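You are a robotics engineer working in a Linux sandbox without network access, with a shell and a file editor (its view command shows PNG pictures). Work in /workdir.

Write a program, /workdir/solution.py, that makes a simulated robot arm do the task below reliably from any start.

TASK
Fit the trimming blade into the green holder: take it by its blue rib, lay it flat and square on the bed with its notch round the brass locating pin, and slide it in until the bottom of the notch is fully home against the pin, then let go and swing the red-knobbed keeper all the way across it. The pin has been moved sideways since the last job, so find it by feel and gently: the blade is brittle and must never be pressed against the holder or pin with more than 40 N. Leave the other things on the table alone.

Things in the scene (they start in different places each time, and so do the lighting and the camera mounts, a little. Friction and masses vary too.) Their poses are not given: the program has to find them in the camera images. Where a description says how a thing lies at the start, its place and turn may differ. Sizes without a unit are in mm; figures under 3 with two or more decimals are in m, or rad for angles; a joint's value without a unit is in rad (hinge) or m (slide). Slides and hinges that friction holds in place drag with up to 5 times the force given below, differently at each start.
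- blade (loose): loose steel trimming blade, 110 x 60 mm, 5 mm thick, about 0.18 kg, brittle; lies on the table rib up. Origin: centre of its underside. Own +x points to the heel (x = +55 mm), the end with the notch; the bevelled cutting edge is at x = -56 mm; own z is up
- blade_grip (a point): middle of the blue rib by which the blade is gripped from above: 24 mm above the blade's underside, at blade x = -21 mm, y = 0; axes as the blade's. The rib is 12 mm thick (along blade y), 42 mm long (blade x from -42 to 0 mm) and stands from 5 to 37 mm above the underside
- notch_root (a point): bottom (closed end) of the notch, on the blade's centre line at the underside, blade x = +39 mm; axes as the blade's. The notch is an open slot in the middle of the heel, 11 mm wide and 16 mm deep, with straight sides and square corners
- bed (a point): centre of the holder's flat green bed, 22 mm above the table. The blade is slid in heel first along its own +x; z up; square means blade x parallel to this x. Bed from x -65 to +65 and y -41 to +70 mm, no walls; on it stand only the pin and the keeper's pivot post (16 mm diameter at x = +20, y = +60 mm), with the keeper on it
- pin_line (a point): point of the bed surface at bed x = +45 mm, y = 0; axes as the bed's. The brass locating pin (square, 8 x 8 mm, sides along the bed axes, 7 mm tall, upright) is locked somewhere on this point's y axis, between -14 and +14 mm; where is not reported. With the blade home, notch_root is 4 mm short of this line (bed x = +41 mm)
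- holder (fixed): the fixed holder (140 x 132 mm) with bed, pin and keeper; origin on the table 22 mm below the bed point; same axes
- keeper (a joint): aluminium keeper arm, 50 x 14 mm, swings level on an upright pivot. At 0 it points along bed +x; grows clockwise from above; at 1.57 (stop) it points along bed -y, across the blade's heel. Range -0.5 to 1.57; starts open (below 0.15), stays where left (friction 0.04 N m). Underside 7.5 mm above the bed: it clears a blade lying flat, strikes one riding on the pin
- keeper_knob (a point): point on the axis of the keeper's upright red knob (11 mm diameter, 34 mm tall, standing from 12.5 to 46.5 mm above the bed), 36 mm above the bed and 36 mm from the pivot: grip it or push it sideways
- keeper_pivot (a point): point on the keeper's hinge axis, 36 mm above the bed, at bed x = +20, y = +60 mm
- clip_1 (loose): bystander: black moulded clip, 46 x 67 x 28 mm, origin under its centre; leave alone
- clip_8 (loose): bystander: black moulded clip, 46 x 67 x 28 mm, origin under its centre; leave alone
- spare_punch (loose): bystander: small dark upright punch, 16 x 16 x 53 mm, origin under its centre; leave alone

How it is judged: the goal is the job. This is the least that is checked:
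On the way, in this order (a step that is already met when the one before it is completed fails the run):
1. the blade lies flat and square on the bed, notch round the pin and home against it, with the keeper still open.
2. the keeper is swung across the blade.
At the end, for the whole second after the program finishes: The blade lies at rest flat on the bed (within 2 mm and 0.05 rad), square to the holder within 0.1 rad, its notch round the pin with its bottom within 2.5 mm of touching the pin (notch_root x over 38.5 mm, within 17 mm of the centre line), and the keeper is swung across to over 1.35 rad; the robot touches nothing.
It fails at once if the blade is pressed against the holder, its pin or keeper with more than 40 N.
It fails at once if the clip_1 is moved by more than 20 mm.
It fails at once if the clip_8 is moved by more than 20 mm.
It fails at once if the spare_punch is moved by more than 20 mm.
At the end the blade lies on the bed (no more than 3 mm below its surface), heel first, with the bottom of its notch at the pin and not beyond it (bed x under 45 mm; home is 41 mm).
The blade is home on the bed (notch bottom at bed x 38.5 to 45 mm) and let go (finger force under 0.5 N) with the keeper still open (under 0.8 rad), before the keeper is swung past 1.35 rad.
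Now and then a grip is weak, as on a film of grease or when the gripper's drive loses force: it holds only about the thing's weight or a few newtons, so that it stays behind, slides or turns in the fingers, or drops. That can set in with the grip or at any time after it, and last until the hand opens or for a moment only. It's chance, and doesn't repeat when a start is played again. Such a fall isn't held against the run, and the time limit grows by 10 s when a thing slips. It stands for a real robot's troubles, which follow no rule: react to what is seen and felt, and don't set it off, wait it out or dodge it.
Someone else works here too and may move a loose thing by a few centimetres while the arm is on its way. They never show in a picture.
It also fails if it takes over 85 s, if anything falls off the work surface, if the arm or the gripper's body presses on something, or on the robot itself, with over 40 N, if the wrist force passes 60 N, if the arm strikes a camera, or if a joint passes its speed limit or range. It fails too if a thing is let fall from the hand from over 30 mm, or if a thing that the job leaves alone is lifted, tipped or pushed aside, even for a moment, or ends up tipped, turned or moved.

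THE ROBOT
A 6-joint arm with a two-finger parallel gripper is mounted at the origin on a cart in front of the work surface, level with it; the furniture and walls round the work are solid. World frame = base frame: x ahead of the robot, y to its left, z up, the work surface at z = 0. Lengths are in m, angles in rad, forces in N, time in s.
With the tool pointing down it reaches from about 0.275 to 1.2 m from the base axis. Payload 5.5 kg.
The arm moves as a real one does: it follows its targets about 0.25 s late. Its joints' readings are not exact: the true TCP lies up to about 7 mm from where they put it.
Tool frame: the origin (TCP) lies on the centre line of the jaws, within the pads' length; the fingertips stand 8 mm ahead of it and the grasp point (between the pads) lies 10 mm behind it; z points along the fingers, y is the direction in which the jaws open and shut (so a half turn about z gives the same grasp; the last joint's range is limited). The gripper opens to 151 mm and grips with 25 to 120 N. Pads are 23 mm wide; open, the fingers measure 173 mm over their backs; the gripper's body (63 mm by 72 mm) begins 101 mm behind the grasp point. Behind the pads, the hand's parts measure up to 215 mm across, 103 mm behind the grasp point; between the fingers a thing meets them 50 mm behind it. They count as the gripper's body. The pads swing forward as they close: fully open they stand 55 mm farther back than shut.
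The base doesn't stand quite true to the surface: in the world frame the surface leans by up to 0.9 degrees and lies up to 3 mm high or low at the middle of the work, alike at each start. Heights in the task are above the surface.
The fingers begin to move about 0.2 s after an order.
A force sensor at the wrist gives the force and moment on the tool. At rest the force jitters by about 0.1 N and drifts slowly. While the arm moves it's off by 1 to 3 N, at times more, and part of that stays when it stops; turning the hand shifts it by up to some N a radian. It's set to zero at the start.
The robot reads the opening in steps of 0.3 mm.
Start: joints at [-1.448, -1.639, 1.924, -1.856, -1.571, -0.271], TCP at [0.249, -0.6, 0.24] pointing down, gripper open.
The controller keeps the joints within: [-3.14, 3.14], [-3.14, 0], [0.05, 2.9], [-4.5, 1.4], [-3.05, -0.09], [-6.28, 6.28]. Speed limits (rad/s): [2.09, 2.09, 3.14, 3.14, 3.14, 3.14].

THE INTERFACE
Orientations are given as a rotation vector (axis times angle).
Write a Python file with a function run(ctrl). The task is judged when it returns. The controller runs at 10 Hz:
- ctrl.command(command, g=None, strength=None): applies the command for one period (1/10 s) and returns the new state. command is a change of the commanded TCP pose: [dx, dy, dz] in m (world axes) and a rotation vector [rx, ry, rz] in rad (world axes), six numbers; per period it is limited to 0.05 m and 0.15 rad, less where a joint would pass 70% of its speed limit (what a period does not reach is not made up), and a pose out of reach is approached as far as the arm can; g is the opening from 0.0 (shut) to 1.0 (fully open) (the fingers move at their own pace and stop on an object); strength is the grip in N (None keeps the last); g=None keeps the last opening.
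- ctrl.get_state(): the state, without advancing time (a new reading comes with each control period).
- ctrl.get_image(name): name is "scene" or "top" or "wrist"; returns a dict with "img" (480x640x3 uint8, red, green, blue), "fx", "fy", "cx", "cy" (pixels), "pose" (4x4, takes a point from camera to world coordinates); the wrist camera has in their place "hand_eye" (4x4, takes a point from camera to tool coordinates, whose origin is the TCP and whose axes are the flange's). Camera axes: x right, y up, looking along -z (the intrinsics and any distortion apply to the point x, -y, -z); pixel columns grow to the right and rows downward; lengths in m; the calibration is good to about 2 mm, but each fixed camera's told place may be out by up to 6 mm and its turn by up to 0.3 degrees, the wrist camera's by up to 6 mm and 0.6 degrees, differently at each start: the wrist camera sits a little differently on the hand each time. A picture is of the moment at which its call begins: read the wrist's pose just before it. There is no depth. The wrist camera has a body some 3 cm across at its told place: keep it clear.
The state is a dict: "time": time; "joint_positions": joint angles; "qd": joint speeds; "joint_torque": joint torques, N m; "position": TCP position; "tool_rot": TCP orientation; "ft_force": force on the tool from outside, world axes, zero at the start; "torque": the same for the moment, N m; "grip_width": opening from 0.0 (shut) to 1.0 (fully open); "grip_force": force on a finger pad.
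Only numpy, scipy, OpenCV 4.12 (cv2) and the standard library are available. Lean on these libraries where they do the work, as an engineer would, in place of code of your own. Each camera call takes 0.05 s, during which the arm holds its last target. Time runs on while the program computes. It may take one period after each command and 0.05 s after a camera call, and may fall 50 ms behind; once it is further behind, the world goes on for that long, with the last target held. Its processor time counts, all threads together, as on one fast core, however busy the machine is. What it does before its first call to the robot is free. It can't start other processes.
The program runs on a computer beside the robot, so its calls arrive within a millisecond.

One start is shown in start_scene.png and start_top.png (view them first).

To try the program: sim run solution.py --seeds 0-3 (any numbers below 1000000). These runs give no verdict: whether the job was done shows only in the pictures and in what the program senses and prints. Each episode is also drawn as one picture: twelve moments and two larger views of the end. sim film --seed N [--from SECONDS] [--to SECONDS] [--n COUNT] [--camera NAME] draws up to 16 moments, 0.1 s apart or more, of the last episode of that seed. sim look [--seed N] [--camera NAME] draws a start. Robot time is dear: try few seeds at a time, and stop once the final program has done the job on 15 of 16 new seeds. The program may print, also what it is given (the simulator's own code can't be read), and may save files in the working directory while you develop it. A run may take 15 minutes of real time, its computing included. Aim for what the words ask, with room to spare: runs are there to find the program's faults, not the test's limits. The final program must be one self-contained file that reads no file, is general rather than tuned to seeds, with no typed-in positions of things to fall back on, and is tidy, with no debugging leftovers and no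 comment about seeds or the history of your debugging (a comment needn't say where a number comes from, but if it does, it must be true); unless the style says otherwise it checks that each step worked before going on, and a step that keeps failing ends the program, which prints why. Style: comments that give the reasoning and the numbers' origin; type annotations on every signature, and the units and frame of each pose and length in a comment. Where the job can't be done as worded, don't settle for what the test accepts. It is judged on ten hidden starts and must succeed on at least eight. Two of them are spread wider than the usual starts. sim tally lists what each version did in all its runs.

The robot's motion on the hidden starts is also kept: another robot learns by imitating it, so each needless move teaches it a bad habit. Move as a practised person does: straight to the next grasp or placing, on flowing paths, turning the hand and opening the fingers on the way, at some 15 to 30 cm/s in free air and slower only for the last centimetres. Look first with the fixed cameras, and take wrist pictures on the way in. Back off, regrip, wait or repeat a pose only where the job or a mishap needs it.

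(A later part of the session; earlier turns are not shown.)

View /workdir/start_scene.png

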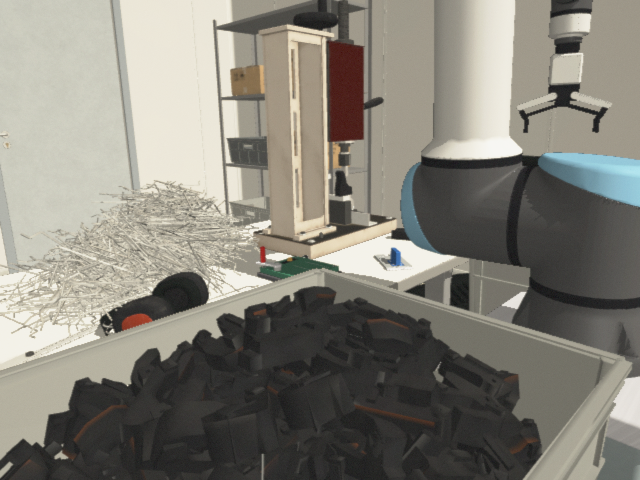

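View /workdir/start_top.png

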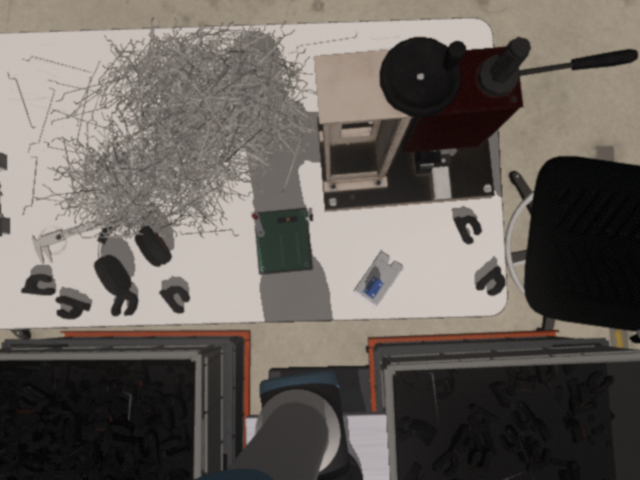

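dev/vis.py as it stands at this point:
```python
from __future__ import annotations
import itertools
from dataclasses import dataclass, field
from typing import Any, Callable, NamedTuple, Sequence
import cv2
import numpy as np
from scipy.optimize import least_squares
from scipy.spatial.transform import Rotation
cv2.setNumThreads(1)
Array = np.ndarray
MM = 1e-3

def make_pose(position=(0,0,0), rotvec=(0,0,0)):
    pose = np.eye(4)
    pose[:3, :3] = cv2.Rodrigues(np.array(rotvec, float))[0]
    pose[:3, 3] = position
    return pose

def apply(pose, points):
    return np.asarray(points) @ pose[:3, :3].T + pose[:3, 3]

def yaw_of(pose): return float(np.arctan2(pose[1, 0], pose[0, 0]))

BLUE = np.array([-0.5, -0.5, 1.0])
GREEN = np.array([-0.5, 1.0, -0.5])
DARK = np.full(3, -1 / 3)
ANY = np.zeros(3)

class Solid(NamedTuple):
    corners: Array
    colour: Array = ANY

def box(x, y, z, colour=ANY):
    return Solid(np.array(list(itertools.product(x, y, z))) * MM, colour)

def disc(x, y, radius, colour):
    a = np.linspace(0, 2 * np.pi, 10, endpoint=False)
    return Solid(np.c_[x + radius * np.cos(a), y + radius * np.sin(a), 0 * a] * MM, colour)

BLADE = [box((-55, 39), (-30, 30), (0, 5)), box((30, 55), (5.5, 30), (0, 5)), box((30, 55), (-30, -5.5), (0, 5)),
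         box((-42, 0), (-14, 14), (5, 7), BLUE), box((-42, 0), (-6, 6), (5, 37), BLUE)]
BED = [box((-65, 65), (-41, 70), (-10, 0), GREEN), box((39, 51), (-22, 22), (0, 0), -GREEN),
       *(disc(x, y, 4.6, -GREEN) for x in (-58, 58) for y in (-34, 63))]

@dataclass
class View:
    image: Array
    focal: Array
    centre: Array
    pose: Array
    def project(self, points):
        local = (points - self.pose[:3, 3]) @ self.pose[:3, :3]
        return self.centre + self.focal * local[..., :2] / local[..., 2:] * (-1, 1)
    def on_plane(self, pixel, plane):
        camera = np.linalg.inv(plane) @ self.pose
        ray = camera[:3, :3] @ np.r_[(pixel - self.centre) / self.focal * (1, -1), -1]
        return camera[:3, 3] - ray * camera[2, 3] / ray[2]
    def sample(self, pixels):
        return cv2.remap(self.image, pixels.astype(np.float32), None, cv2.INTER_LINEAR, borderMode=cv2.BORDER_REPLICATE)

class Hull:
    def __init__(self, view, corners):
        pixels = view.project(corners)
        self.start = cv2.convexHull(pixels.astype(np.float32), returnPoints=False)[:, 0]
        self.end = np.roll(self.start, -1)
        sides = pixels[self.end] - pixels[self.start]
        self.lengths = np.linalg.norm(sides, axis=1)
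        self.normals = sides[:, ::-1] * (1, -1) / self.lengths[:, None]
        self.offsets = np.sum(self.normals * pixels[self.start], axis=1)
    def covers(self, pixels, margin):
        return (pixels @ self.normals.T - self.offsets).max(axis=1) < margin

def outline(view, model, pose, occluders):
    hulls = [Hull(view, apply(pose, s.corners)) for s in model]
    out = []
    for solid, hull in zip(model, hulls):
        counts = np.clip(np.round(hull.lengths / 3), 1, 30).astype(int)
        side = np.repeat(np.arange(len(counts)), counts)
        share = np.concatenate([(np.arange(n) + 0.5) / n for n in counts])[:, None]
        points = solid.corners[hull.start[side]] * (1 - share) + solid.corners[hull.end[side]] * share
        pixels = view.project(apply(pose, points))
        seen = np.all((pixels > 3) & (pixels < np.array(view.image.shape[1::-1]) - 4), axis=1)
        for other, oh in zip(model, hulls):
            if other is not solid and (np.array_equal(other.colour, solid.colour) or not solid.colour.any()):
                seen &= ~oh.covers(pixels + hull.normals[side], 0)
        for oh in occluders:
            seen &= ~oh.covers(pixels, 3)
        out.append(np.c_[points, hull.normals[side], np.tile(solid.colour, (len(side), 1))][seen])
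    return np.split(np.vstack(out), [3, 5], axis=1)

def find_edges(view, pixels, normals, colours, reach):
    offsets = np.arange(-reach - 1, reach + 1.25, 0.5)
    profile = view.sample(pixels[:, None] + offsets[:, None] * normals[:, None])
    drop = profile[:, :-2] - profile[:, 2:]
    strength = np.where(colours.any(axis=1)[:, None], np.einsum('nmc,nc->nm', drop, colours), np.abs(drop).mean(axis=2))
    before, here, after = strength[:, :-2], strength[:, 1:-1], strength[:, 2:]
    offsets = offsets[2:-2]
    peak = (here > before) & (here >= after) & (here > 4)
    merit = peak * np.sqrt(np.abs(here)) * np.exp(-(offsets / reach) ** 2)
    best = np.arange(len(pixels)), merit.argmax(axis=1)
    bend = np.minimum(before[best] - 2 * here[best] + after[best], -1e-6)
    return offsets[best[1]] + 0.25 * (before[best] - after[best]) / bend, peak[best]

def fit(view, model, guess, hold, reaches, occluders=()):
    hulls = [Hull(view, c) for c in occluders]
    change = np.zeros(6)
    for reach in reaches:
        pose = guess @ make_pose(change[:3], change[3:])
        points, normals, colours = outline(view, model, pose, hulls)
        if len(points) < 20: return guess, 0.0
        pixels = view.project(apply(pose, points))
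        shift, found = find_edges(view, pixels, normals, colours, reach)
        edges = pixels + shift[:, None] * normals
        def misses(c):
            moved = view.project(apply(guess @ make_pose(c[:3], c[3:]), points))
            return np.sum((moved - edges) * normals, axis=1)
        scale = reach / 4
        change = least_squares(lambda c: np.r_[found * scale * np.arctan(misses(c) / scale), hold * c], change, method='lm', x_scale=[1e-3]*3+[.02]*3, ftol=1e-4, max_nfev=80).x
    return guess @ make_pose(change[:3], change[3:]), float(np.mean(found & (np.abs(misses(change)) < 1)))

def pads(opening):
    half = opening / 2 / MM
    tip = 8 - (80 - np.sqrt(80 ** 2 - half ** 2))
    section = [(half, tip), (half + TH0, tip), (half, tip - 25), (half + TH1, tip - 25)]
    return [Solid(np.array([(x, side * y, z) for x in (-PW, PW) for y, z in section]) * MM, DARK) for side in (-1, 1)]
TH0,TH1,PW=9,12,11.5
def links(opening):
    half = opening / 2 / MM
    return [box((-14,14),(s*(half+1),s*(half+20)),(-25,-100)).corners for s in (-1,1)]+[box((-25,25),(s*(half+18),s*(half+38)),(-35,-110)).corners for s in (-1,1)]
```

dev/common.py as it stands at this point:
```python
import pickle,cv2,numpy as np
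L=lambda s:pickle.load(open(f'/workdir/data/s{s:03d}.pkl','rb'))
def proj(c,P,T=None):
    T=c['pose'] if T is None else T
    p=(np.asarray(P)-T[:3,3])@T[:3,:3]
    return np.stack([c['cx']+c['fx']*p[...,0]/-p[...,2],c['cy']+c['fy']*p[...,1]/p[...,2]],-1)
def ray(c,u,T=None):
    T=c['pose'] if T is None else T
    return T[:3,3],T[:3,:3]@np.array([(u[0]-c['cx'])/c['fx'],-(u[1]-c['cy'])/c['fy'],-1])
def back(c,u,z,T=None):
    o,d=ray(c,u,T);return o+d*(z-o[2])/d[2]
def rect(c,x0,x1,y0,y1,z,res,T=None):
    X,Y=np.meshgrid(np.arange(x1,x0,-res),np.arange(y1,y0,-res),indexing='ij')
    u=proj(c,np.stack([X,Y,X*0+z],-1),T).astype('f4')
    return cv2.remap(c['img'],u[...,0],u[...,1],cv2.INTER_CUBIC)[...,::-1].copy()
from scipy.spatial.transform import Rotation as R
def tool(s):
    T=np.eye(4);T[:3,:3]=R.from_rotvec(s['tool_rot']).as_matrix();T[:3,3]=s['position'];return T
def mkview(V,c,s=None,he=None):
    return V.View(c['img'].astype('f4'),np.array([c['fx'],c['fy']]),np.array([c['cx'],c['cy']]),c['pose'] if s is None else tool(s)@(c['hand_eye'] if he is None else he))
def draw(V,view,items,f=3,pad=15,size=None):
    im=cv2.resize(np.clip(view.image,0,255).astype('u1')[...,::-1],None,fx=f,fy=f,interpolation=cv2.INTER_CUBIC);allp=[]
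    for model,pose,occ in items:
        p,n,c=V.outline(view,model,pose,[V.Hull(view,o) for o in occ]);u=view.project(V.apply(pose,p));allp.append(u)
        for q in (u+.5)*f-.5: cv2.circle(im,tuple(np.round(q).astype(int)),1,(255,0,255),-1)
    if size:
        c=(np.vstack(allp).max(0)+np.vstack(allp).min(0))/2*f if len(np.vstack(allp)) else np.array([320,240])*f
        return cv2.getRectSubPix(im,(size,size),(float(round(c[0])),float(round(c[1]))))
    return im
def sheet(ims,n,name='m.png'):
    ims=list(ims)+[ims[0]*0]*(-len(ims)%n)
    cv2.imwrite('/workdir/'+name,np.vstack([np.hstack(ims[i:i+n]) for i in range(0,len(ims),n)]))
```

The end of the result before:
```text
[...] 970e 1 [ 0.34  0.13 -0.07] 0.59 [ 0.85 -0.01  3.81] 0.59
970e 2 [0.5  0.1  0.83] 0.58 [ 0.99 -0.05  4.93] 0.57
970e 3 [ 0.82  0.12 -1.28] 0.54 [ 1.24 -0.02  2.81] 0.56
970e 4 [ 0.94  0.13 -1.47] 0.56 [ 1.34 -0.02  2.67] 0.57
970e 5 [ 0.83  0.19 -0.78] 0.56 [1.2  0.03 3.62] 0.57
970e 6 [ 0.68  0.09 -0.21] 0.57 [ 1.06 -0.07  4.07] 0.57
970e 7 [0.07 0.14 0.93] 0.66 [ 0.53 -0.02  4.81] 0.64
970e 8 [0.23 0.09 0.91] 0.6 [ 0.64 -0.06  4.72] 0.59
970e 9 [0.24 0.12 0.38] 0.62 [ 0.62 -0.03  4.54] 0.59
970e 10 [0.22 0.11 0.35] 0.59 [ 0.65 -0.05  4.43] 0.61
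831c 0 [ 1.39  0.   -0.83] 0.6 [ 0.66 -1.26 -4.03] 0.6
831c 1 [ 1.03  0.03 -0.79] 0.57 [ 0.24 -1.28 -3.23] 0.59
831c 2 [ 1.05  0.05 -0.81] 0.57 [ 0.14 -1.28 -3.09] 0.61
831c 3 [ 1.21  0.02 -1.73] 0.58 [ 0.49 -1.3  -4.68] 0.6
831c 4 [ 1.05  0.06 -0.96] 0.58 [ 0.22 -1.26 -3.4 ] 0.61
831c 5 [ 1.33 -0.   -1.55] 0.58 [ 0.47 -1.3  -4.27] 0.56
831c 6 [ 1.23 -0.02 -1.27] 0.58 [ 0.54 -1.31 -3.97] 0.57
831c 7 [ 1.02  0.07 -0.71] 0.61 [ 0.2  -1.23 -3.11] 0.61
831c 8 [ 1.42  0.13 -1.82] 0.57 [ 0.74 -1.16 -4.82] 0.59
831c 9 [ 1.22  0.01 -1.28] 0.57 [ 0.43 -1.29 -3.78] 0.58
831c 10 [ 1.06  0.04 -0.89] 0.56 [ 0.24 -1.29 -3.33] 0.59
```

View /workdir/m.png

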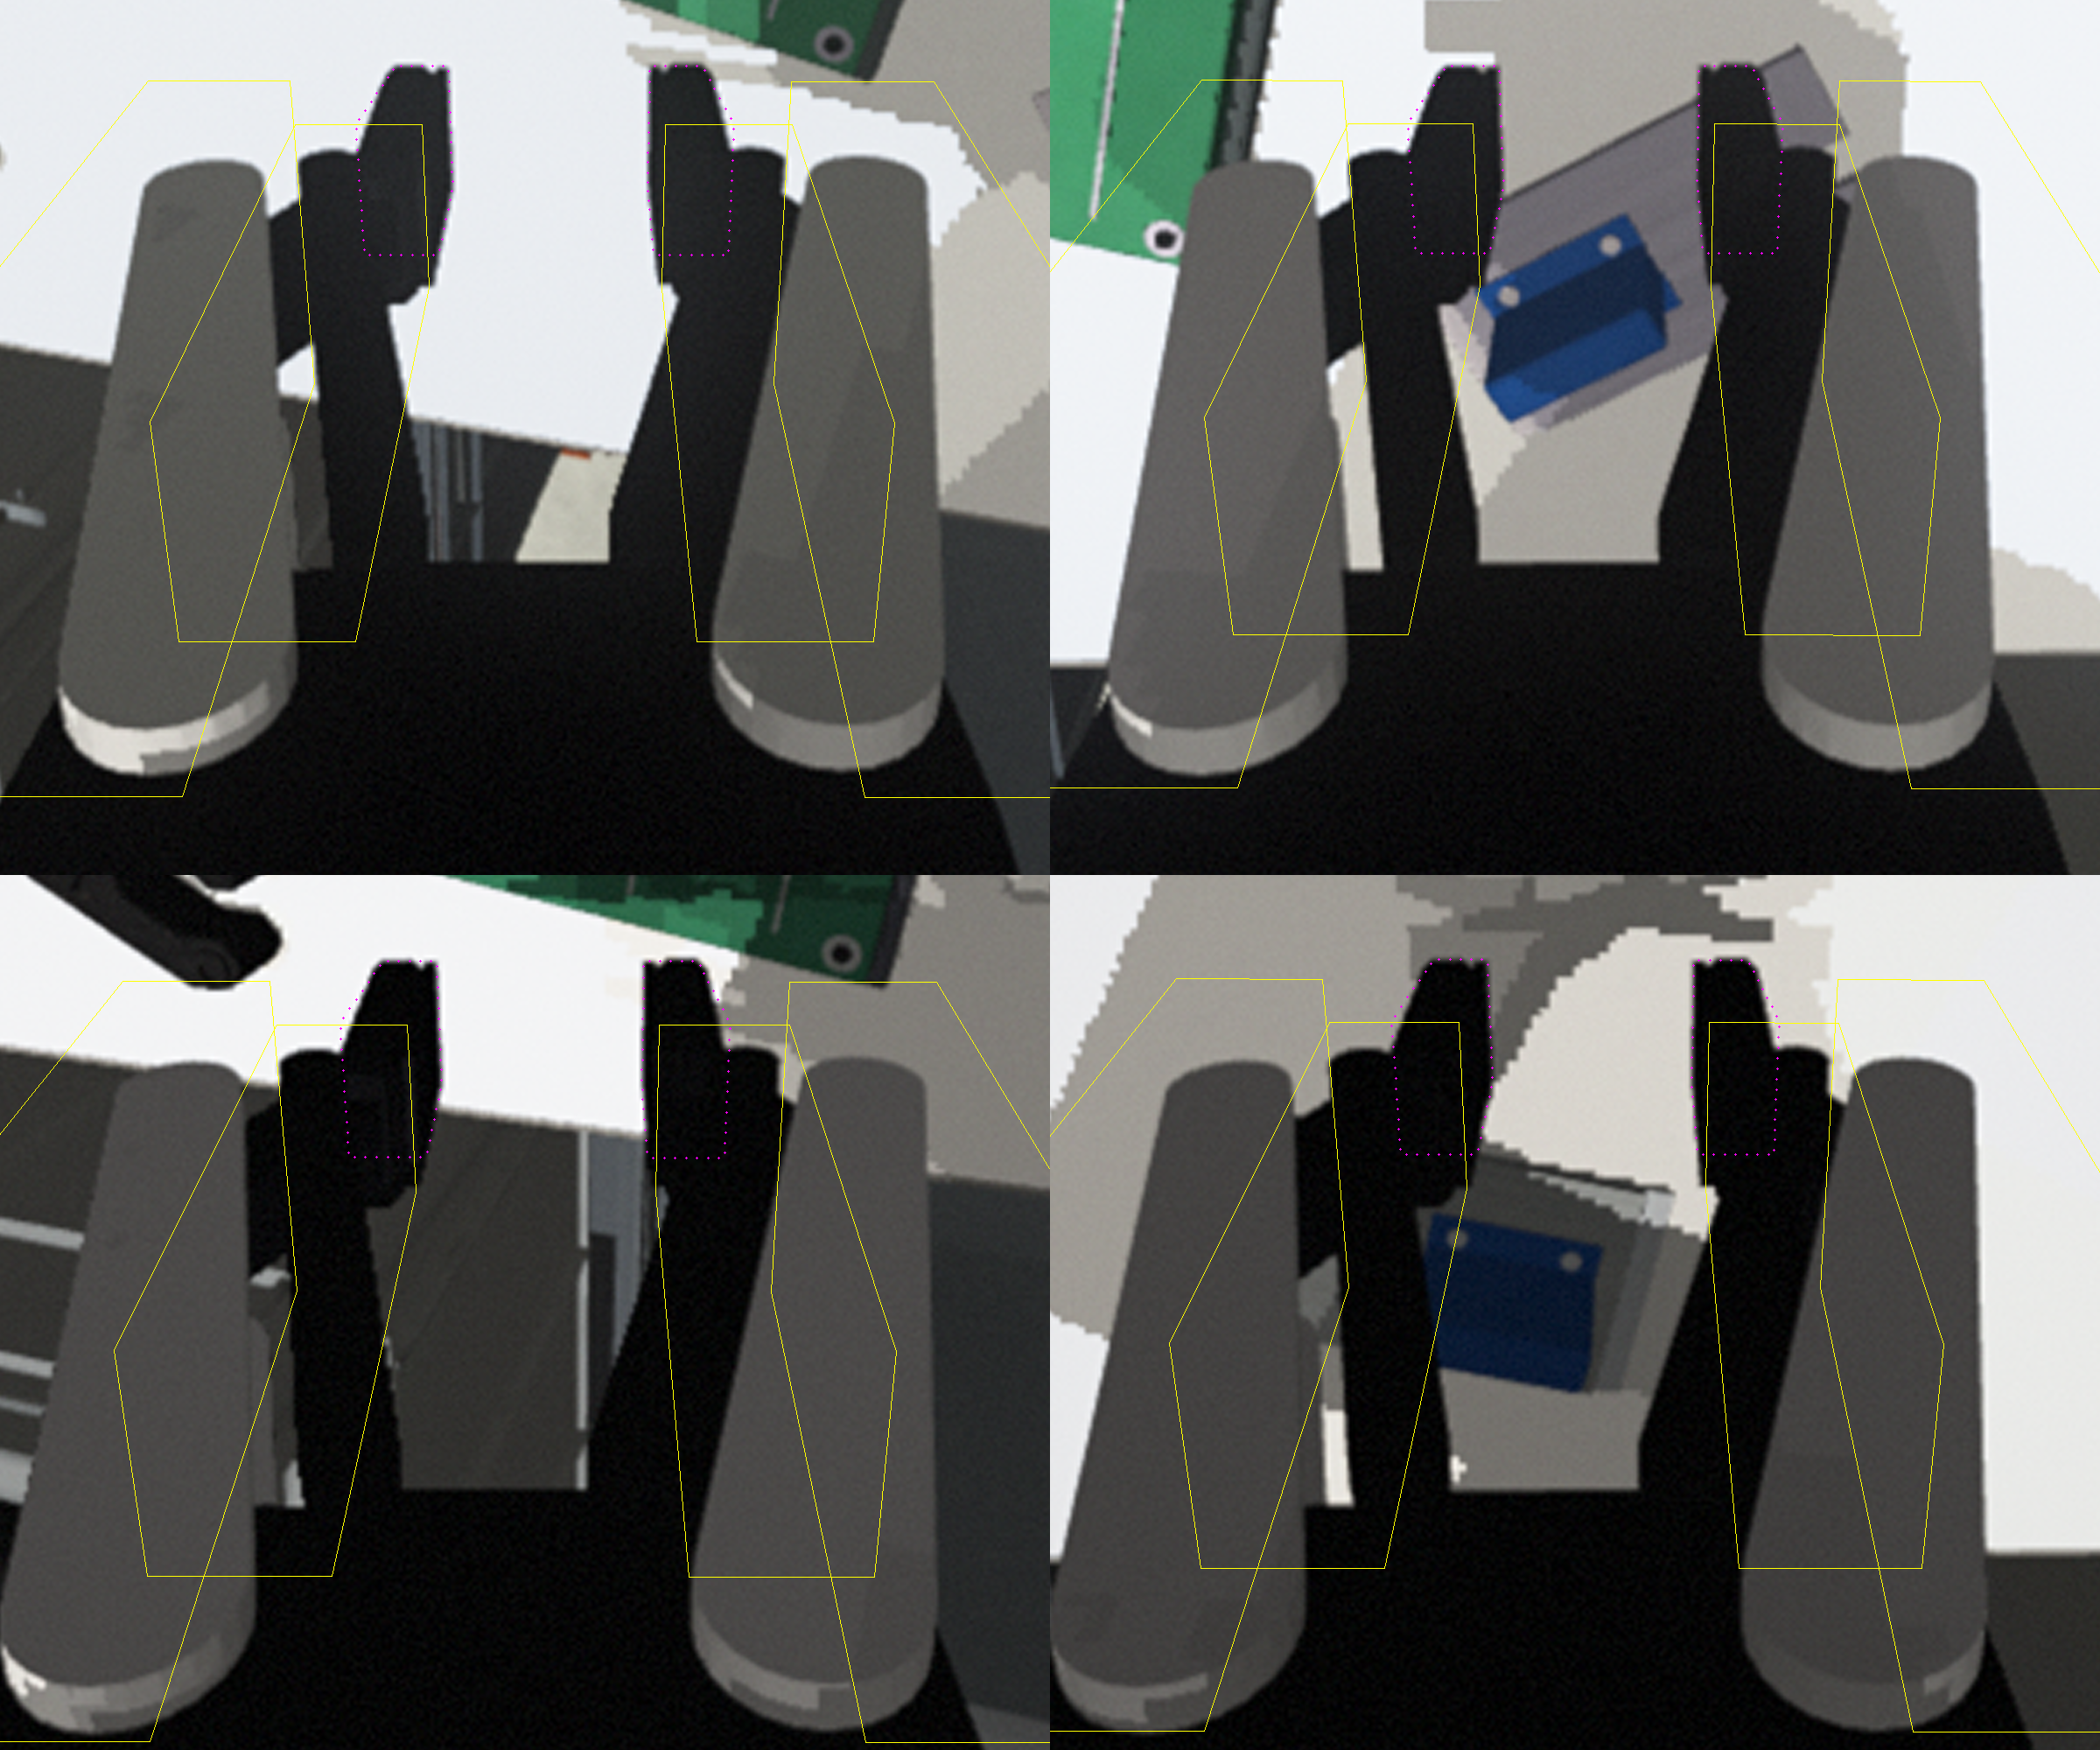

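```bash
cd /workdir; cat > solution.py <<'E'
"""Fit the trimming blade into the green holder and swing the keeper across it.

The top camera finds blade and holder. On the way in, the wrist camera refines both by fitting
their known shapes to the edges in the picture. The blade is held with its heel towards that
camera, so notch and pin appear in the same picture and calibration errors cancel. The picture
only aims: the bed, the pin and the keeper's stop are each found by feel, at a creep.

Units are m, rad, N and s unless a comment says mm. A pose is a 4x4 matrix that takes points from
the named thing's frame to the world (base) frame, unless a comment names another frame.
"""
from __future__ import annotations

import itertools
from dataclasses import dataclass, field
from typing import Any, Callable, NamedTuple, Sequence

import cv2
import numpy as np
from scipy.optimize import least_squares
from scipy.spatial.transform import Rotation

cv2.setNumThreads(1)  # all threads' time is charged, so a thread pool only adds overhead

Array = np.ndarray
Vector = Sequence[float] | Array
MM = 1e-3
PERIOD = 0.1  # s, of the controller


class Failure(Exception):
    """A step cannot be done; the program ends and prints why."""


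class Mishap(Exception):
    """A step went wrong in a way that letting go and gripping afresh can put right."""


# ------------------------------------------------------------------------------------------ poses

def make_pose(position: Vector = (0, 0, 0), rotvec: Vector = (0, 0, 0)) -> Array:
    """Pose from a position (m) and a rotation vector (rad), both in the parent frame."""
    pose = np.eye(4)
    pose[:3, :3] = cv2.Rodrigues(np.array(rotvec, float))[0]
    pose[:3, 3] = position
    return pose


def apply(pose: Array, points: Vector) -> Array:
    """Points (m) taken from the pose's own frame to its parent frame."""
    return np.asarray(points) @ pose[:3, :3].T + pose[:3, 3]


def relative(frame: Array, pose: Array) -> Array:
    """The pose expressed in another frame; both are given in the same parent frame."""
    return np.linalg.inv(frame) @ pose


def yaw_of(pose: Array) -> float:
    """Heading (rad) of the pose's x axis about the parent's z."""
    return float(np.arctan2(pose[1, 0], pose[0, 0]))


def tilt_of(pose: Array) -> float:
    """Angle (rad) between the pose's z axis and the parent's."""
    return float(np.arccos(np.clip(pose[2, 2], -1, 1)))


def wrap(angle: float) -> float:
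    """The same angle (rad) within +-pi."""
    return (angle + np.pi) % (2 * np.pi) - np.pi


# The work surface as the arm's readings see it (world frame). The task says that it is alike at each
# start; height and lean are a compromise between fingertip touches and wrist views from all round.
SURFACE = make_pose((0.48, 0, 3 * MM), (0.008, -0.003, 0))
DOWN = make_pose(rotvec=(np.pi, 0, 0))  # tool pointing down, its x along the parent's x


def levelled(pose: Array) -> Array:
    """The pose turned about its own origin to lie parallel to the work surface."""
    local = relative(SURFACE, pose)
    return SURFACE @ make_pose(local[:3, 3], (0, 0, yaw_of(local)))


# ----------------------------------------------------------------------------------------- shapes

# Weights on red, green and blue that respond to one colour and not to grey.
RED = np.array([1.0, -1.0, 0.0])
GREEN = np.array([-0.5, 1.0, -0.5])
BLUE = np.array([-0.3, -0.7, 1.0])
BRASS = np.array([0.7, 0.3, -1.0])
DARK = np.full(3, -1 / 3)  # responds to darkness instead
STEEL = np.zeros(3)  # has no colour of its own and may be lighter or darker than the table


class Solid(NamedTuple):
    """A convex piece of a thing."""
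    corners: Array  # m, in the thing's frame
    colour: Array  # weights whose response falls on crossing the piece's outline outwards


def box(x: Vector, y: Vector, z: Vector, colour: Array = STEEL) -> Solid:
    """Box from its extents in mm, in the thing's frame."""
    return Solid(np.array(list(itertools.product(x, y, z))) * MM, colour)


def screw(x: float, y: float) -> Solid:
    """One of the flush screw heads, at (x, y) mm in the bed frame."""
    angles = np.linspace(0, 2 * np.pi, 10, endpoint=False)
    return Solid(np.c_[x + 4.6 * np.cos(angles), y + 4.6 * np.sin(angles), 0 * angles] * MM, -GREEN)


# Sizes are the task's; the rib's foot, the pin's slot and the screws were measured in wrist pictures.
BLADE = [box((-55, 39), (-30, 30), (0, 5)),
         box((30, 55), (5.5, 30), (0, 5)), box((30, 55), (-30, -5.5), (0, 5)),  # beside the notch
         box((-42, 0), (-14, 14), (5, 7), BLUE), box((-42, 0), (-6, 6), (5, 37), BLUE)]
BED = [box((-65, 65), (-41, 70), (0,), GREEN), box((39, 51), (-22, 22), (0,), -GREEN),
       *(screw(x, y) for x in (-58, 58) for y in (-34, 63))]
UNDERSIDE = box((-56, 55), (-30, 30), (0,)).corners  # blade frame
NOTCH_ROOT = np.array([39, 0, 0]) * MM  # blade frame
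BED_HEIGHT = 22 * MM  # above the table
HOME_X = 41 * MM  # bed x of the notch root when it touches the pin
MOUTH_X = HOME_X - 16 * MM  # bed x of the notch root when the heel draws level with the pin
PIN_RANGE = 14 * MM  # the pin is within this of the bed's centre line
PIVOT = np.array([20, 60]) * MM  # bed x, y
KNOB_ARM = 36 * MM  # from the pivot to the knob
KEEPER_STOP = 1.57
FULL_OPENING = 151 * MM
TIP_AHEAD = 8 * MM  # tool z of the shut fingertips
PAD_CENTRE = np.array([0, 0, -10]) * MM  # tool frame


def pads(opening: float) -> list[Solid]:
    """The two fingertips (tool frame) at an opening in m; their taper was measured in pictures."""
    half = opening / 2 / MM
    # Links of 80 mm give the stated 55 mm of retreat at full opening.
    tip = TIP_AHEAD / MM - 80 + np.sqrt(80 ** 2 - half ** 2)
    section = [(half, tip), (half + 8.5, tip), (half, tip - 30), (half + 12, tip - 30)]
    return [Solid(np.array([(x, side * y, z) for x in (-12, 12) for y, z in section]) * MM, DARK)
            for side in (-1, 1)]


def links(opening: float) -> list[Solid]:
    """Boxes (tool frame) round the links behind the pads, for the small openings used here (m)."""
    half = opening / 2 / MM
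    return [box((-14, 14), (side * (half + inner), side * (half + outer)), (front, -110))
            for side in (-1, 1) for inner, outer, front in ((2, 20, -28), (20, 38, -35))]


def placed(shape: Sequence[Solid], pose: Array) -> list[Array]:
    """World corners (m) of each piece of a shape at a pose."""
    return [apply(pose, solid.corners) for solid in shape]


# ----------------------------------------------------------------------------------------- vision

@dataclass
class View:
    """One picture and the camera that took it."""
    image: Array  # red, green, blue as floats from 0 to 255
    focal: Array  # pixels
    centre: Array  # pixels
    pose: Array  # camera to world
    blockers: list[Array] = field(default_factory=list)  # world corners (m) of pieces in the way

    @classmethod
    def of(cls, shot: dict[str, Any], pose: Array) -> View:
        """View from what the controller returns and the camera's pose."""
        return cls(shot["img"].astype(np.float32), np.array([shot["fx"], shot["fy"]]),
                   np.array([shot["cx"], shot["cy"]]), pose)

    def project(self, points: Array) -> Array:
        """Pixels (column, row) of world points (m)."""
        local = (points - self.pose[:3, 3]) @ self.pose[:3, :3]
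        return self.centre + self.focal * local[..., :2] / local[..., 2:] * (-1, 1)

    def contains(self, pixels: Array) -> Array:
        """Which pixels lie in the picture, with room round them to measure an edge."""
        return np.all((pixels > 3) & (pixels < np.array(self.image.shape[1::-1]) - 4), axis=-1)

    def sample(self, pixels: Array) -> Array:
        """Colours at a two-dimensional array of pixels; black outside the picture."""
        return cv2.remap(self.image, pixels.astype(np.float32), None, cv2.INTER_LINEAR)

    def plan(self, frame: Array, radius: float, step: float) -> tuple[Array, Array]:
        """The frame's xy plane seen from above, out to a radius at a step (m).

        Returns the colours and each cell's position (m, in that frame); x runs along the columns.
        """
        ticks = np.arange(-round(radius / step), round(radius / step) + 1) * step
        cells = np.stack(np.meshgrid(ticks, ticks, [0.0]), axis=-1)[:, :, 0]
        return self.sample(self.project(apply(frame, cells))), cells


class Hull:
    """The outline of a convex piece in a picture; all lengths in pixels."""

    def __init__(self, view: View, corners: Array) -> None:
        pixels = view.project(corners)
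        self.start = cv2.convexHull(pixels.astype(np.float32), returnPoints=False)[:, 0]
        self.end = np.roll(self.start, -1)
        sides = pixels[self.end] - pixels[self.start]
        self.lengths = np.linalg.norm(sides, axis=1)
        self.normals = sides[:, ::-1] * (1, -1) / self.lengths[:, None]
        self.offsets = np.sum(self.normals * pixels[self.start], axis=1)

    def covers(self, pixels: Array, margin: float = 0.0) -> Array:
        """Which pixels lie inside the outline grown by the margin."""
        return (pixels @ self.normals.T - self.offsets).max(axis=1) < margin


def outline(view: View, shape: Sequence[Solid], pose: Array) -> list[Array]:
    """Points along the visible outline (m, shape's frame), their normals in the picture, and colours."""
    hulls = [Hull(view, corners) for corners in placed(shape, pose)]
    blockers = [Hull(view, corners) for corners in view.blockers]
    rows = []
    for solid, hull in zip(shape, hulls):
        counts = np.clip(np.round(hull.lengths / 3), 1, 30).astype(int)
        side = np.repeat(np.arange(len(counts)), counts)
        share = np.concatenate([(np.arange(n) + 0.5) / n for n in counts])[:, None]
        points = solid.corners[hull.start[side]] * (1 - share) + solid.corners[hull.end[side]] * share
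        pixels = view.project(apply(pose, points))
        seen = view.contains(pixels)
        for other, other_hull in zip(shape, hulls):
            # Pieces of one colour merge, and the rib hides the steel behind it.
            if other is not solid and (solid.colour is STEEL or other.colour is solid.colour):
                seen &= ~other_hull.covers(pixels + hull.normals[side])
        for blocker in blockers:
            seen &= ~blocker.covers(pixels, margin=3)
        rows.append(np.c_[points, hull.normals[side], np.tile(solid.colour, (len(side), 1))][seen])
    return np.split(np.vstack(rows), [3, 5], axis=1)


def find_edges(view: View, pixels: Array, normals: Array, colours: Array,
               reach: float) -> tuple[Array, Array]:
    """Distance (pixels) along each normal to the likeliest edge within reach, and whether there is one."""
    offsets = np.arange(-reach - 1, reach + 1.25, 0.5)
    profile = view.sample(pixels[:, None] + offsets[:, None] * normals[:, None])
    drop = profile[:, :-2] - profile[:, 2:]
    strength = np.where(colours.any(axis=1)[:, None],
                        np.einsum("nmc,nc->nm", drop, colours), np.abs(drop.mean(axis=2)))
    before, here, after, offsets = strength[:, :-2], strength[:, 1:-1], strength[:, 2:], offsets[2:-2]
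    peak = (here > before) & (here >= after) & (here > 4)  # grey levels; less is mostly noise
    merit = peak * np.sqrt(np.abs(here)) * np.exp(-(offsets / reach) ** 2)
    best = np.arange(len(pixels)), merit.argmax(axis=1)
    bend = np.minimum(before[best] - 2 * here[best] + after[best], -1e-6)  # parabola through the peak
    return offsets[best[1]] + 0.25 * (before[best] - after[best]) / bend, peak[best]


class Fit(NamedTuple):
    """Where a shape was seen."""
    pose: Array
    quality: float  # share of the visible outline that lies within a pixel of an edge


# How firmly a fit is tied to its first guess: pixels of miss per m (x, y, z) and per rad (about them).
ON_PLANE = np.array([1, 1, 1e4, 1e3, 1e3, 0.1])  # the top camera is too far off to tell height
LEVEL = np.array([1, 1, 100, 1e3, 1e3, 0.1])
FREE = np.array([1, 1, 50, 10, 10, 0.1])
UNTURNED = np.array([100, 100, 100, 1e4, 1e4, 1e4])
GOOD_FIT = 0.45


def fit(view: View, shape: Sequence[Solid], guess: Array, ties: Array, reaches: Vector) -> Fit:
    """Pull a shape's outline onto the picture's edges, in rounds of shrinking reach (pixels)."""
    change, quality = np.zeros(6), 0.0
    for reach in reaches:
        pose = guess @ make_pose(change[:3], change[3:])
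        points, normals, colours = outline(view, shape, pose)
        if len(points) < 30:
            return Fit(guess, 0.0)
        pixels = view.project(apply(pose, points))
        shifts, found = find_edges(view, pixels, normals, colours, reach)
        edges = pixels + shifts[:, None] * normals

        def misses(trial: Array) -> Array:
            moved = view.project(apply(guess @ make_pose(trial[:3], trial[3:]), points))
            return np.sum((moved - edges) * normals, axis=1)

        def residuals(trial: Array) -> Array:
            # The arc tangent caps the pull of false edges such as shadows.
            return np.r_[found * reach / 4 * np.arctan(misses(trial) * 4 / reach), ties * trial]

        change = least_squares(residuals, change, method="lm", x_scale=[MM] * 3 + [0.02] * 3,
                               ftol=1e-3, max_nfev=60).x
        quality = float(np.mean(found & (np.abs(misses(change)) < 1)))
    return Fit(guess @ make_pose(change[:3], change[3:]), quality)


def find_patch(view: View, frame: Array, radius: float, step: float, colour: Array,
               least: float) -> Array | None:
    """Points (m, in the frame) of the most strongly coloured patch in the frame's xy plane, if any.

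    Colour is taken relative to brightness, so shadows matter little; its peak must reach `least`.
    """
    image, cells = view.plan(frame, radius, step)
    strength = cv2.GaussianBlur(image @ colour / (image.max(axis=2) + 40), None, 1.0)
    if strength.max() < least:
        return None
    _, labels = cv2.connectedComponents((strength > 0.5 * strength.max()).astype(np.uint8))
    return cells[labels == labels.flat[strength.argmax()]]


def edge_field(image: Array) -> Array:
    """Edge directions as doubled angles: steps and thin lines count alike, and clutter cancels."""
    grey = image.mean(axis=2)
    gx, gy = cv2.Sobel(grey, -1, 1, 0, scale=1 / 8), cv2.Sobel(grey, -1, 0, 1, scale=1 / 8)
    doubled = np.dstack([gx * gx - gy * gy, 2 * gx * gy]) / (gx * gx + gy * gy + 4)[..., None]
    return cv2.GaussianBlur(doubled, None, 0.7)


PLAN_STEP = 2 * MM  # about one pixel of the top camera
TEMPLATE_RADIUS = 34  # cells; takes in the blade's corners, 63 mm from its origin


def blade_template(yaw: float) -> Array:
    """Edge directions of the steel plate seen from above at a yaw (rad), centred on its origin."""
    size, zoom = 2 * TEMPLATE_RADIUS + 1, 4
    canvas = np.zeros((size * zoom, size * zoom, 3), np.uint8)
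    for corners in placed(BLADE[:3], make_pose(rotvec=(0, 0, yaw))):
        pixels = np.round((corners[:, :2] / PLAN_STEP + size / 2) * zoom - 0.5).astype(np.int32)
        cv2.fillConvexPoly(canvas, cv2.convexHull(pixels), (6, 6, 6))
    return edge_field(cv2.resize(canvas.astype(np.float32), (size, size), interpolation=cv2.INTER_AREA))


TEMPLATES = {yaw: blade_template(yaw) for yaw in np.radians(np.arange(-180, 180, 5))}


def match_blade(view: View, frame: Array, radius: float) -> Array:
    """Best pose of a blade flat in the frame's xy plane with its rib within a radius (m) of the origin."""
    rib_offset = 21 * MM
    image, cells = view.plan(frame @ make_pose((0, 0, 5 * MM)),
                             radius + rib_offset + TEMPLATE_RADIUS * PLAN_STEP, PLAN_STEP)
    # The rims of black things would drown the steel's faint edges.
    black = cv2.dilate((image.max(axis=2) < 0.3 * np.percentile(image, 90)).astype(np.uint8), np.ones((5, 5)))
    edges = edge_field(image) * (black == 0)[..., None]
    origins = cells[TEMPLATE_RADIUS:-TEMPLATE_RADIUS, TEMPLATE_RADIUS:-TEMPLATE_RADIUS]
    matches = []
    for yaw, template in TEMPLATES.items():
        ribs = origins[..., :2] - rib_offset * np.array([np.cos(yaw), np.sin(yaw)])
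        scores = cv2.matchTemplate(edges, template, cv2.TM_CCORR) * (np.linalg.norm(ribs, axis=2) < radius)
        matches.append((scores.max(), yaw, origins.reshape(-1, 3)[scores.argmax()]))
    _, yaw, origin = max(matches, key=lambda match: match[0])
    return frame @ make_pose(origin, (0, 0, yaw))


def find_blade(view: View, near: Array, radius: float, ties: Array) -> Fit | None:
    """Search the xy plane of `near`, out to a radius (m): the blue gives the place, the steel the turn."""
    rib = find_patch(view, near @ make_pose((0, 0, 17 * MM)), radius, 2 * PLAN_STEP, BLUE, 0.15)
    if rib is None:
        return None
    guess = match_blade(view, near @ make_pose(rib.mean(axis=0)), 12 * MM)
    return fit(view, BLADE, guess, ties, (6, 3, 2))


def find_bed(view: View, radius: float) -> Fit | None:
    """Search the table out to a radius (m) for the green bed; the red knob tells which way it faces."""
    plane = SURFACE @ make_pose((0, 0, BED_HEIGHT))
    green = find_patch(view, plane, radius, PLAN_STEP, GREEN, 0.08)
    if green is None:
        return None
    centre, _, degrees = cv2.minAreaRect(green[:, :2].astype(np.float32))
    middle = BED[0].corners.mean(axis=0)
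    guesses = [plane @ make_pose((*centre, 0), (0, 0, np.radians(degrees + turn))) @ make_pose(-middle)
               for turn in (0, 90, 180, 270)]
    fits = [fit(view, BED, guess, ON_PLANE, (6, 3, 2))
            for guess in guesses if find_keeper(view, guess) is not None]
    return max(fits, key=lambda found: found.quality, default=None)


def find_pin(view: View, bed: Array) -> float | None:
    """Bed y (m) of the brass pin, if all of its top shows."""
    step = 0.4 * MM
    brass = find_patch(view, bed @ make_pose((45 * MM, 0, 6 * MM)), PIN_RANGE + 7 * MM, step, BRASS, 0.3)
    if brass is None or abs(brass[:, 0].mean()) > 3 * MM or not 7 * MM < np.ptp(brass[:, 1]) < 11 * MM:
        return None
    return float(brass[:, 1].mean())


def find_keeper(view: View, bed: Array) -> float | None:
    """The keeper's angle (rad), if its red knob shows at the right distance from the pivot."""
    middle = 30 * MM  # height of the knob's middle, onto which its outline's centre falls
    red = find_patch(view, bed @ make_pose((*PIVOT, middle)), KNOB_ARM + 25 * MM, MM, RED, 0.15)
    if red is None:
        return None
    x, y, _ = red.mean(axis=0)
    return float(np.arctan2(-y, x)) if abs(np.hypot(x, y) - KNOB_ARM) < 8 * MM else None
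E
cat > dev/top.py <<'E'
import sys,time;sys.path[:0]=['dev','.']
from common import *
import solution as V
np.set_printoptions(precision=1,suppress=True,linewidth=200)
pics=[]
for s in range(48):
    c=L(s)['top'];view=V.View.of(c,c['pose']);t0=time.process_time()
    bed=V.find_bed(view,.4);t1=time.process_time();bl=V.find_blade(view,V.SURFACE,.42,V.ON_PLANE);t2=time.process_time()
    f=lambda b:None if b is None else (b.pose[:3,3]*1e3,round(np.degrees(V.yaw_of(b.pose))),round(b.quality,2))
    print(s,f(bed),f(bl),bed and (V.find_pin(view,bed.pose),V.find_keeper(view,bed.pose)),round(t1-t0,2),round(t2-t1,2))
    for m,b in ((V.BED,bed),(V.BLADE,bl)):
        pics.append(draw(V,view,[(m,b.pose)],2,size=160) if b else np.zeros((160,160,3),'u1'))
    cv2.putText(pics[-1],str(s),(0,15),0,.6,(0,0,255),2)
sheet(pics,12)
E
python3 - <<'E'
t=open('/workdir/dev/common.py').read()
t=t.replace("for model,pose,occ in items:","for model,pose in items:").replace("V.outline(view,model,pose,[V.Hull(view,o) for o in occ])","V.outline(view,model,pose)").replace("1,(255,0,255),-1)","0 if f<3 else 1,(255,0,255),-1)")
open('/workdir/dev/common.py','w').write(t)
E
OMP_NUM_THREADS=1 python3 dev/top.py
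python3 - <<'E'
import sys;sys.path.insert(0,'/workdir/dev')
from common import *
d=L(0);T=tool(d['state'])@d['wrist']['hand_eye']
for z in (0,.05,.1,.15,.2): print(z,back(d['wrist'],(290,165),z,T).round(3),back(d['top'],(600,364),z).round(3))
E
```

View /workdir/m.png

```text
0 (array([460.3, 156.5,  26.2]), -17, 0.92) (array([211.9,  53.3,   2.6]), 110, 0.34) (None, 0.033998746670991724) 0.04 0.11
1 (array([498.3,  39.1,  25.4]), 15, 0.92) (array([ 467.1, -140.9,    1.8]), 13, 0.99) (None, -0.4313448713423491) 0.04 0.1
2 (array([554.8,  52.3,  25.6]), -14, 0.87) (array([ 479.1, -127.5,    2. ]), -162, 0.96) (None, -0.10958838874636363) 0.04 0.1
3 (array([530.8,  36. ,  25.4]), 3, 0.92) (array([ 503.7, -165.6,    1.7]), -113, 0.96) (0.00662306477093207, -0.3898004296358805) 0.04 0.1
4 (array([556.3,  18.4,  25.4]), -15, 0.8) (array([ 476.6, -110.3,    2.1]), -63, 0.65) (None, -0.15441666707085322) 0.04 0.11
5 (array([447.7, 156.4,  26.2]), -7, 0.92) (array([ 555.3, -125.7,    2.2]), -106, 0.69) (None, 0.04604685752475276) 0.04 0.1
6 (array([457.2, 161.2,  26.2]), -4, 0.94) (array([ 494.6, -172.8,    1.7]), -74, 0.6) (0.005178533094812165, -0.424236050625844) 0.04 0.1
7 (array([486.3, 136.4,  26.1]), -9, 0.87) (array([455. , -54.7,   2.5]), 77, 0.88) (None, -0.22202572107818314) 0.04 0.11
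8 (array([502.2, 139.6,  26.2]), 10, 0.88) (array([ 581.5, -167.8,    2. ]), -155, 0.49) (None, -0.2029882807621161) 0.04 0.11
9 (array([495.5, 136.5,  26.1]), 9, 0.91) (array([ 543.8, -135.4,    2.1]), -180, 0.79) (None, -0.2280105948004681) 0.04 0.1
10 (array([564. ,  18.8,  25.4]), -12, 0.81) (array([ 446.9, -212.1,    1.2]), 143, 0.92) (None, 0.04922129511833528) 0.04 0.1
11 (array([438.7, 133.9,  25.9]), -16, 0.86) (array([ 536.2, -217.6,    1.4]), 169, 0.77) (None, -0.14268375913259254) 0.04 0.11
12 (array([487.4, 128. ,  26. ]), -11, 0.9) (array([ 532.2, -193.8,    1.6]), 85, 0.7) (None, -0.01835410310459717) 0.04 0.11
13 (array([511.9, 119.7,  26.1]), -8, 0.92) (array([472.1, -32.4,   2.7]), -153, 0.89) (None, 0.035494225184053596) 0.04 0.1
14 (array([451.8, 139.8,  26. ]), 13, 0.82) (array([ 596.3, -129.3,    2.3]), 174, 0.54) (None, -0.15196541416705195) 0.04 0.1
15 (array([579.2,  32.4,  25.6]), -16, 0.88) (array([ 444.8, -255.6,    0.8]), -41, 0.67) (-0.0013640488656195466, 0.04169580966139816) 0.04 0.11
16 (array([510.8, -41.7,  24.8]), -5, 0.93) (array([ 520.4, -201.6,    1.5]), -98, 0.7) (None, -0.028613177498024275) 0.04 0.11
17 (array([496. ,  55.7,  25.5]), -5, 0.9) (array([ 465.8, -152.6,    1.7]), -138, 0.9) (None, -0.44497056348911224) 0.04 0.1
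18 (array([483.6,  93.8,  25.8]), -14, 0.9) (array([ 479.5, -177.8,    1.6]), 43, 0.98) (None, -0.37368867885435814) 0.04 0.1
19 (array([474.8, 149.2,  26.2]), -15, 0.86) (array([456.9, -60.5,   2.4]), -32, 0.81) (-0.0054336, 0.01808509119337147) 0.04 0.1
20 (array([521.1,  17.9,  25.3]), 1, 0.72) None (None, -0.20922336449081116) 0.04 0.01
21 (array([562.3,  33.4,  25.5]), -14, 0.88) (array([ 513.3, -153.2,    1.9]), -136, 0.94) (0.012812903225806454, -0.1105034554525625) 0.04 0.1
22 (array([482.9,  73.9,  25.6]), 5, 0.88) (array([ 550.5, -137. ,    2.1]), 130, 0.69) (None, -0.15343318990619) 0.04 0.11
23 (array([458. ,  10.6,  25. ]), -14, 0.88) (array([ 564.3, -220.1,    1.5]), 26, 0.68) (None, -0.1959222408211062) 0.04 0.1
24 (array([536.2,  40.8,  25.5]), 0, 0.89) (array([462. , -85.9,   2.3]), 22, 0.63) (None, -0.028011724126857512) 0.04 0.11
25 (array([494.4,  91.6,  25.8]), -4, 0.89) (array([ 412.5, -319. ,    0.2]), 88, 0.82) (None, -0.3265260672817778) 0.04 0.11
26 (array([497.5,  54.8,  25.5]), 7, 0.89) (array([ 538.4, -255.5,    1.1]), 18, 0.87) (0.00144212271973466, -0.34659668294158186) 0.04 0.1
27 (array([588.7, -49.6,  24.9]), -6, 0.54) (array([ 442.7, -267.6,    0.7]), -43, 0.89) (None, 0.048353810999975204) 0.04 0.11
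28 (array([452.8,  57.2,  25.4]), -16, 0.91) (array([ 538.9, -108.8,    2.3]), -106, 0.67) (None, -0.04379977053633985) 0.04 0.1
29 (array([505.4, -16.9,  24.9]), -8, 0.89) (array([ 472.6, -237.4,    1.1]), -100, 0.94) (None, -0.30959121963447367) 0.04 0.1
30 (array([450.7,  28.2,  25.1]), 3, 0.85) (array([583.4, -56.9,   2.9]), -106, 0.74) (None, -0.13062009155408627) 0.04 0.11
31 (array([525.4,  65.5,  25.7]), -1, 0.91) (array([ 539.9, -179.5,    1.7]), 56, 0.61) (None, -0.2894735133269806) 0.04 0.1
32 (array([442.1,  61. ,  25.4]), -6, 0.9) (array([ 528.7, -126.6,    2.1]), -172, 0.52) (None, -0.21694094288782456) 0.04 0.1
33 (array([535.2,  24.8,  25.4]), -9, 0.88) (array([ 552.1, -141.8,    2.1]), 123, 0.84) (None, -0.18822150530477097) 0.04 0.1
34 (array([484. , 103.4,  25.8]), 5, 0.9) (array([ 553.2, -153.5,    2. ]), -147, 0.68) (0.0006183708838821493, 0.025404803118746724) 0.04 0.11
35 (array([525.8,  49.3,  25.5]), 15, 0.92) (array([ 556.8, -160.3,    1.9]), -64, 0.87) (0.00855008849557522, 0.024896160821558648) 0.05 0.11
36 (array([440.2, 127.8,  25.9]), -3, 0.92) (array([ 457. , -226.5,    1.1]), -103, 0.64) (None, -0.3991744931451337) 0.05 0.11
37 (array([461.9,  -2.1,  24.9]), 7, 0.93) (array([ 426.1, -322.3,    0.3]), 85, 0.87) (None, -0.36957248027364487) 0.05 0.11
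38 (array([489.2, 163.7,  26.3]), 5, 0.86) (array([ 518.3, -215.5,    1.4]), -52, 0.82) (None, -0.22390141596660534) 0.04 0.1
39 (array([448.4, 117.3,  25.8]), -7, 0.88) (array([ 544.9, -165.9,    1.9]), -131, 0.73) (None, -0.10970443373674485) 0.04 0.1
40 (array([527.7,  20.9,  25.3]), -15, 0.88) (array([ 447.2, -208.4,    1.2]), 28, 0.85) (None, -0.06812223861688559) 0.04 0.11
41 (array([450.2,  82.3,  25.6]), 11, 0.86) (array([ 457.9, -171.4,    1.6]), 145, 0.9) (None, -0.11628299512871466) 0.04 0.11
42 (array([487.4, 118.6,  26. ]), 7, 0.91) (array([ 550.6, -173.9,    1.8]), -56, 0.67) (-0.010436432637571158, -0.23141735780825423) 0.04 0.1
43 (array([501.1, -62.7,  24.6]), 12, 0.91) (array([ 435.1, -259.4,    0.8]), -49, 0.79) (None, -0.1999061173087229) 0.04 0.1
44 (array([525.4,  10.2,  25.2]), 16, 0.88) (array([ 570.1, -209.6,    1.6]), 57, 0.85) (None, -0.11049398784962977) 0.04 0.1
45 (array([483.5,  17.2,  25.1]), 11, 0.87) (array([ 446.3, -258.1,    0.8]), -146, 0.77) (None, -0.0997012321484126) 0.04 0.11
46 (array([508.3,  22.3,  25.3]), 4, 0.91) (array([ 543.3, -164.2,    1.9]), 70, 0.68) (None, -0.06204396548879951) 0.04 0.11
47 (array([503. ,  75.1,  25.7]), -14, 0.91) (array([ 562.8, -168.2,    1.9]), 99, 0.71) (None, -0.3721280615777002) 0.04 0.11
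0 [ 0.277 -0.603  0.   ] [ 0.264 -0.629  0.   ]
0.05 [ 0.278 -0.613  0.05 ] [ 0.271 -0.607  0.05 ]
0.1 [ 0.278 -0.623  0.1  ] [ 0.277 -0.585  0.1  ]
0.15 [ 0.279 -0.633  0.15 ] [ 0.283 -0.564  0.15 ]
0.2 [ 0.279 -0.643  0.2  ] [ 0.29  -0.542  0.2  ]
```

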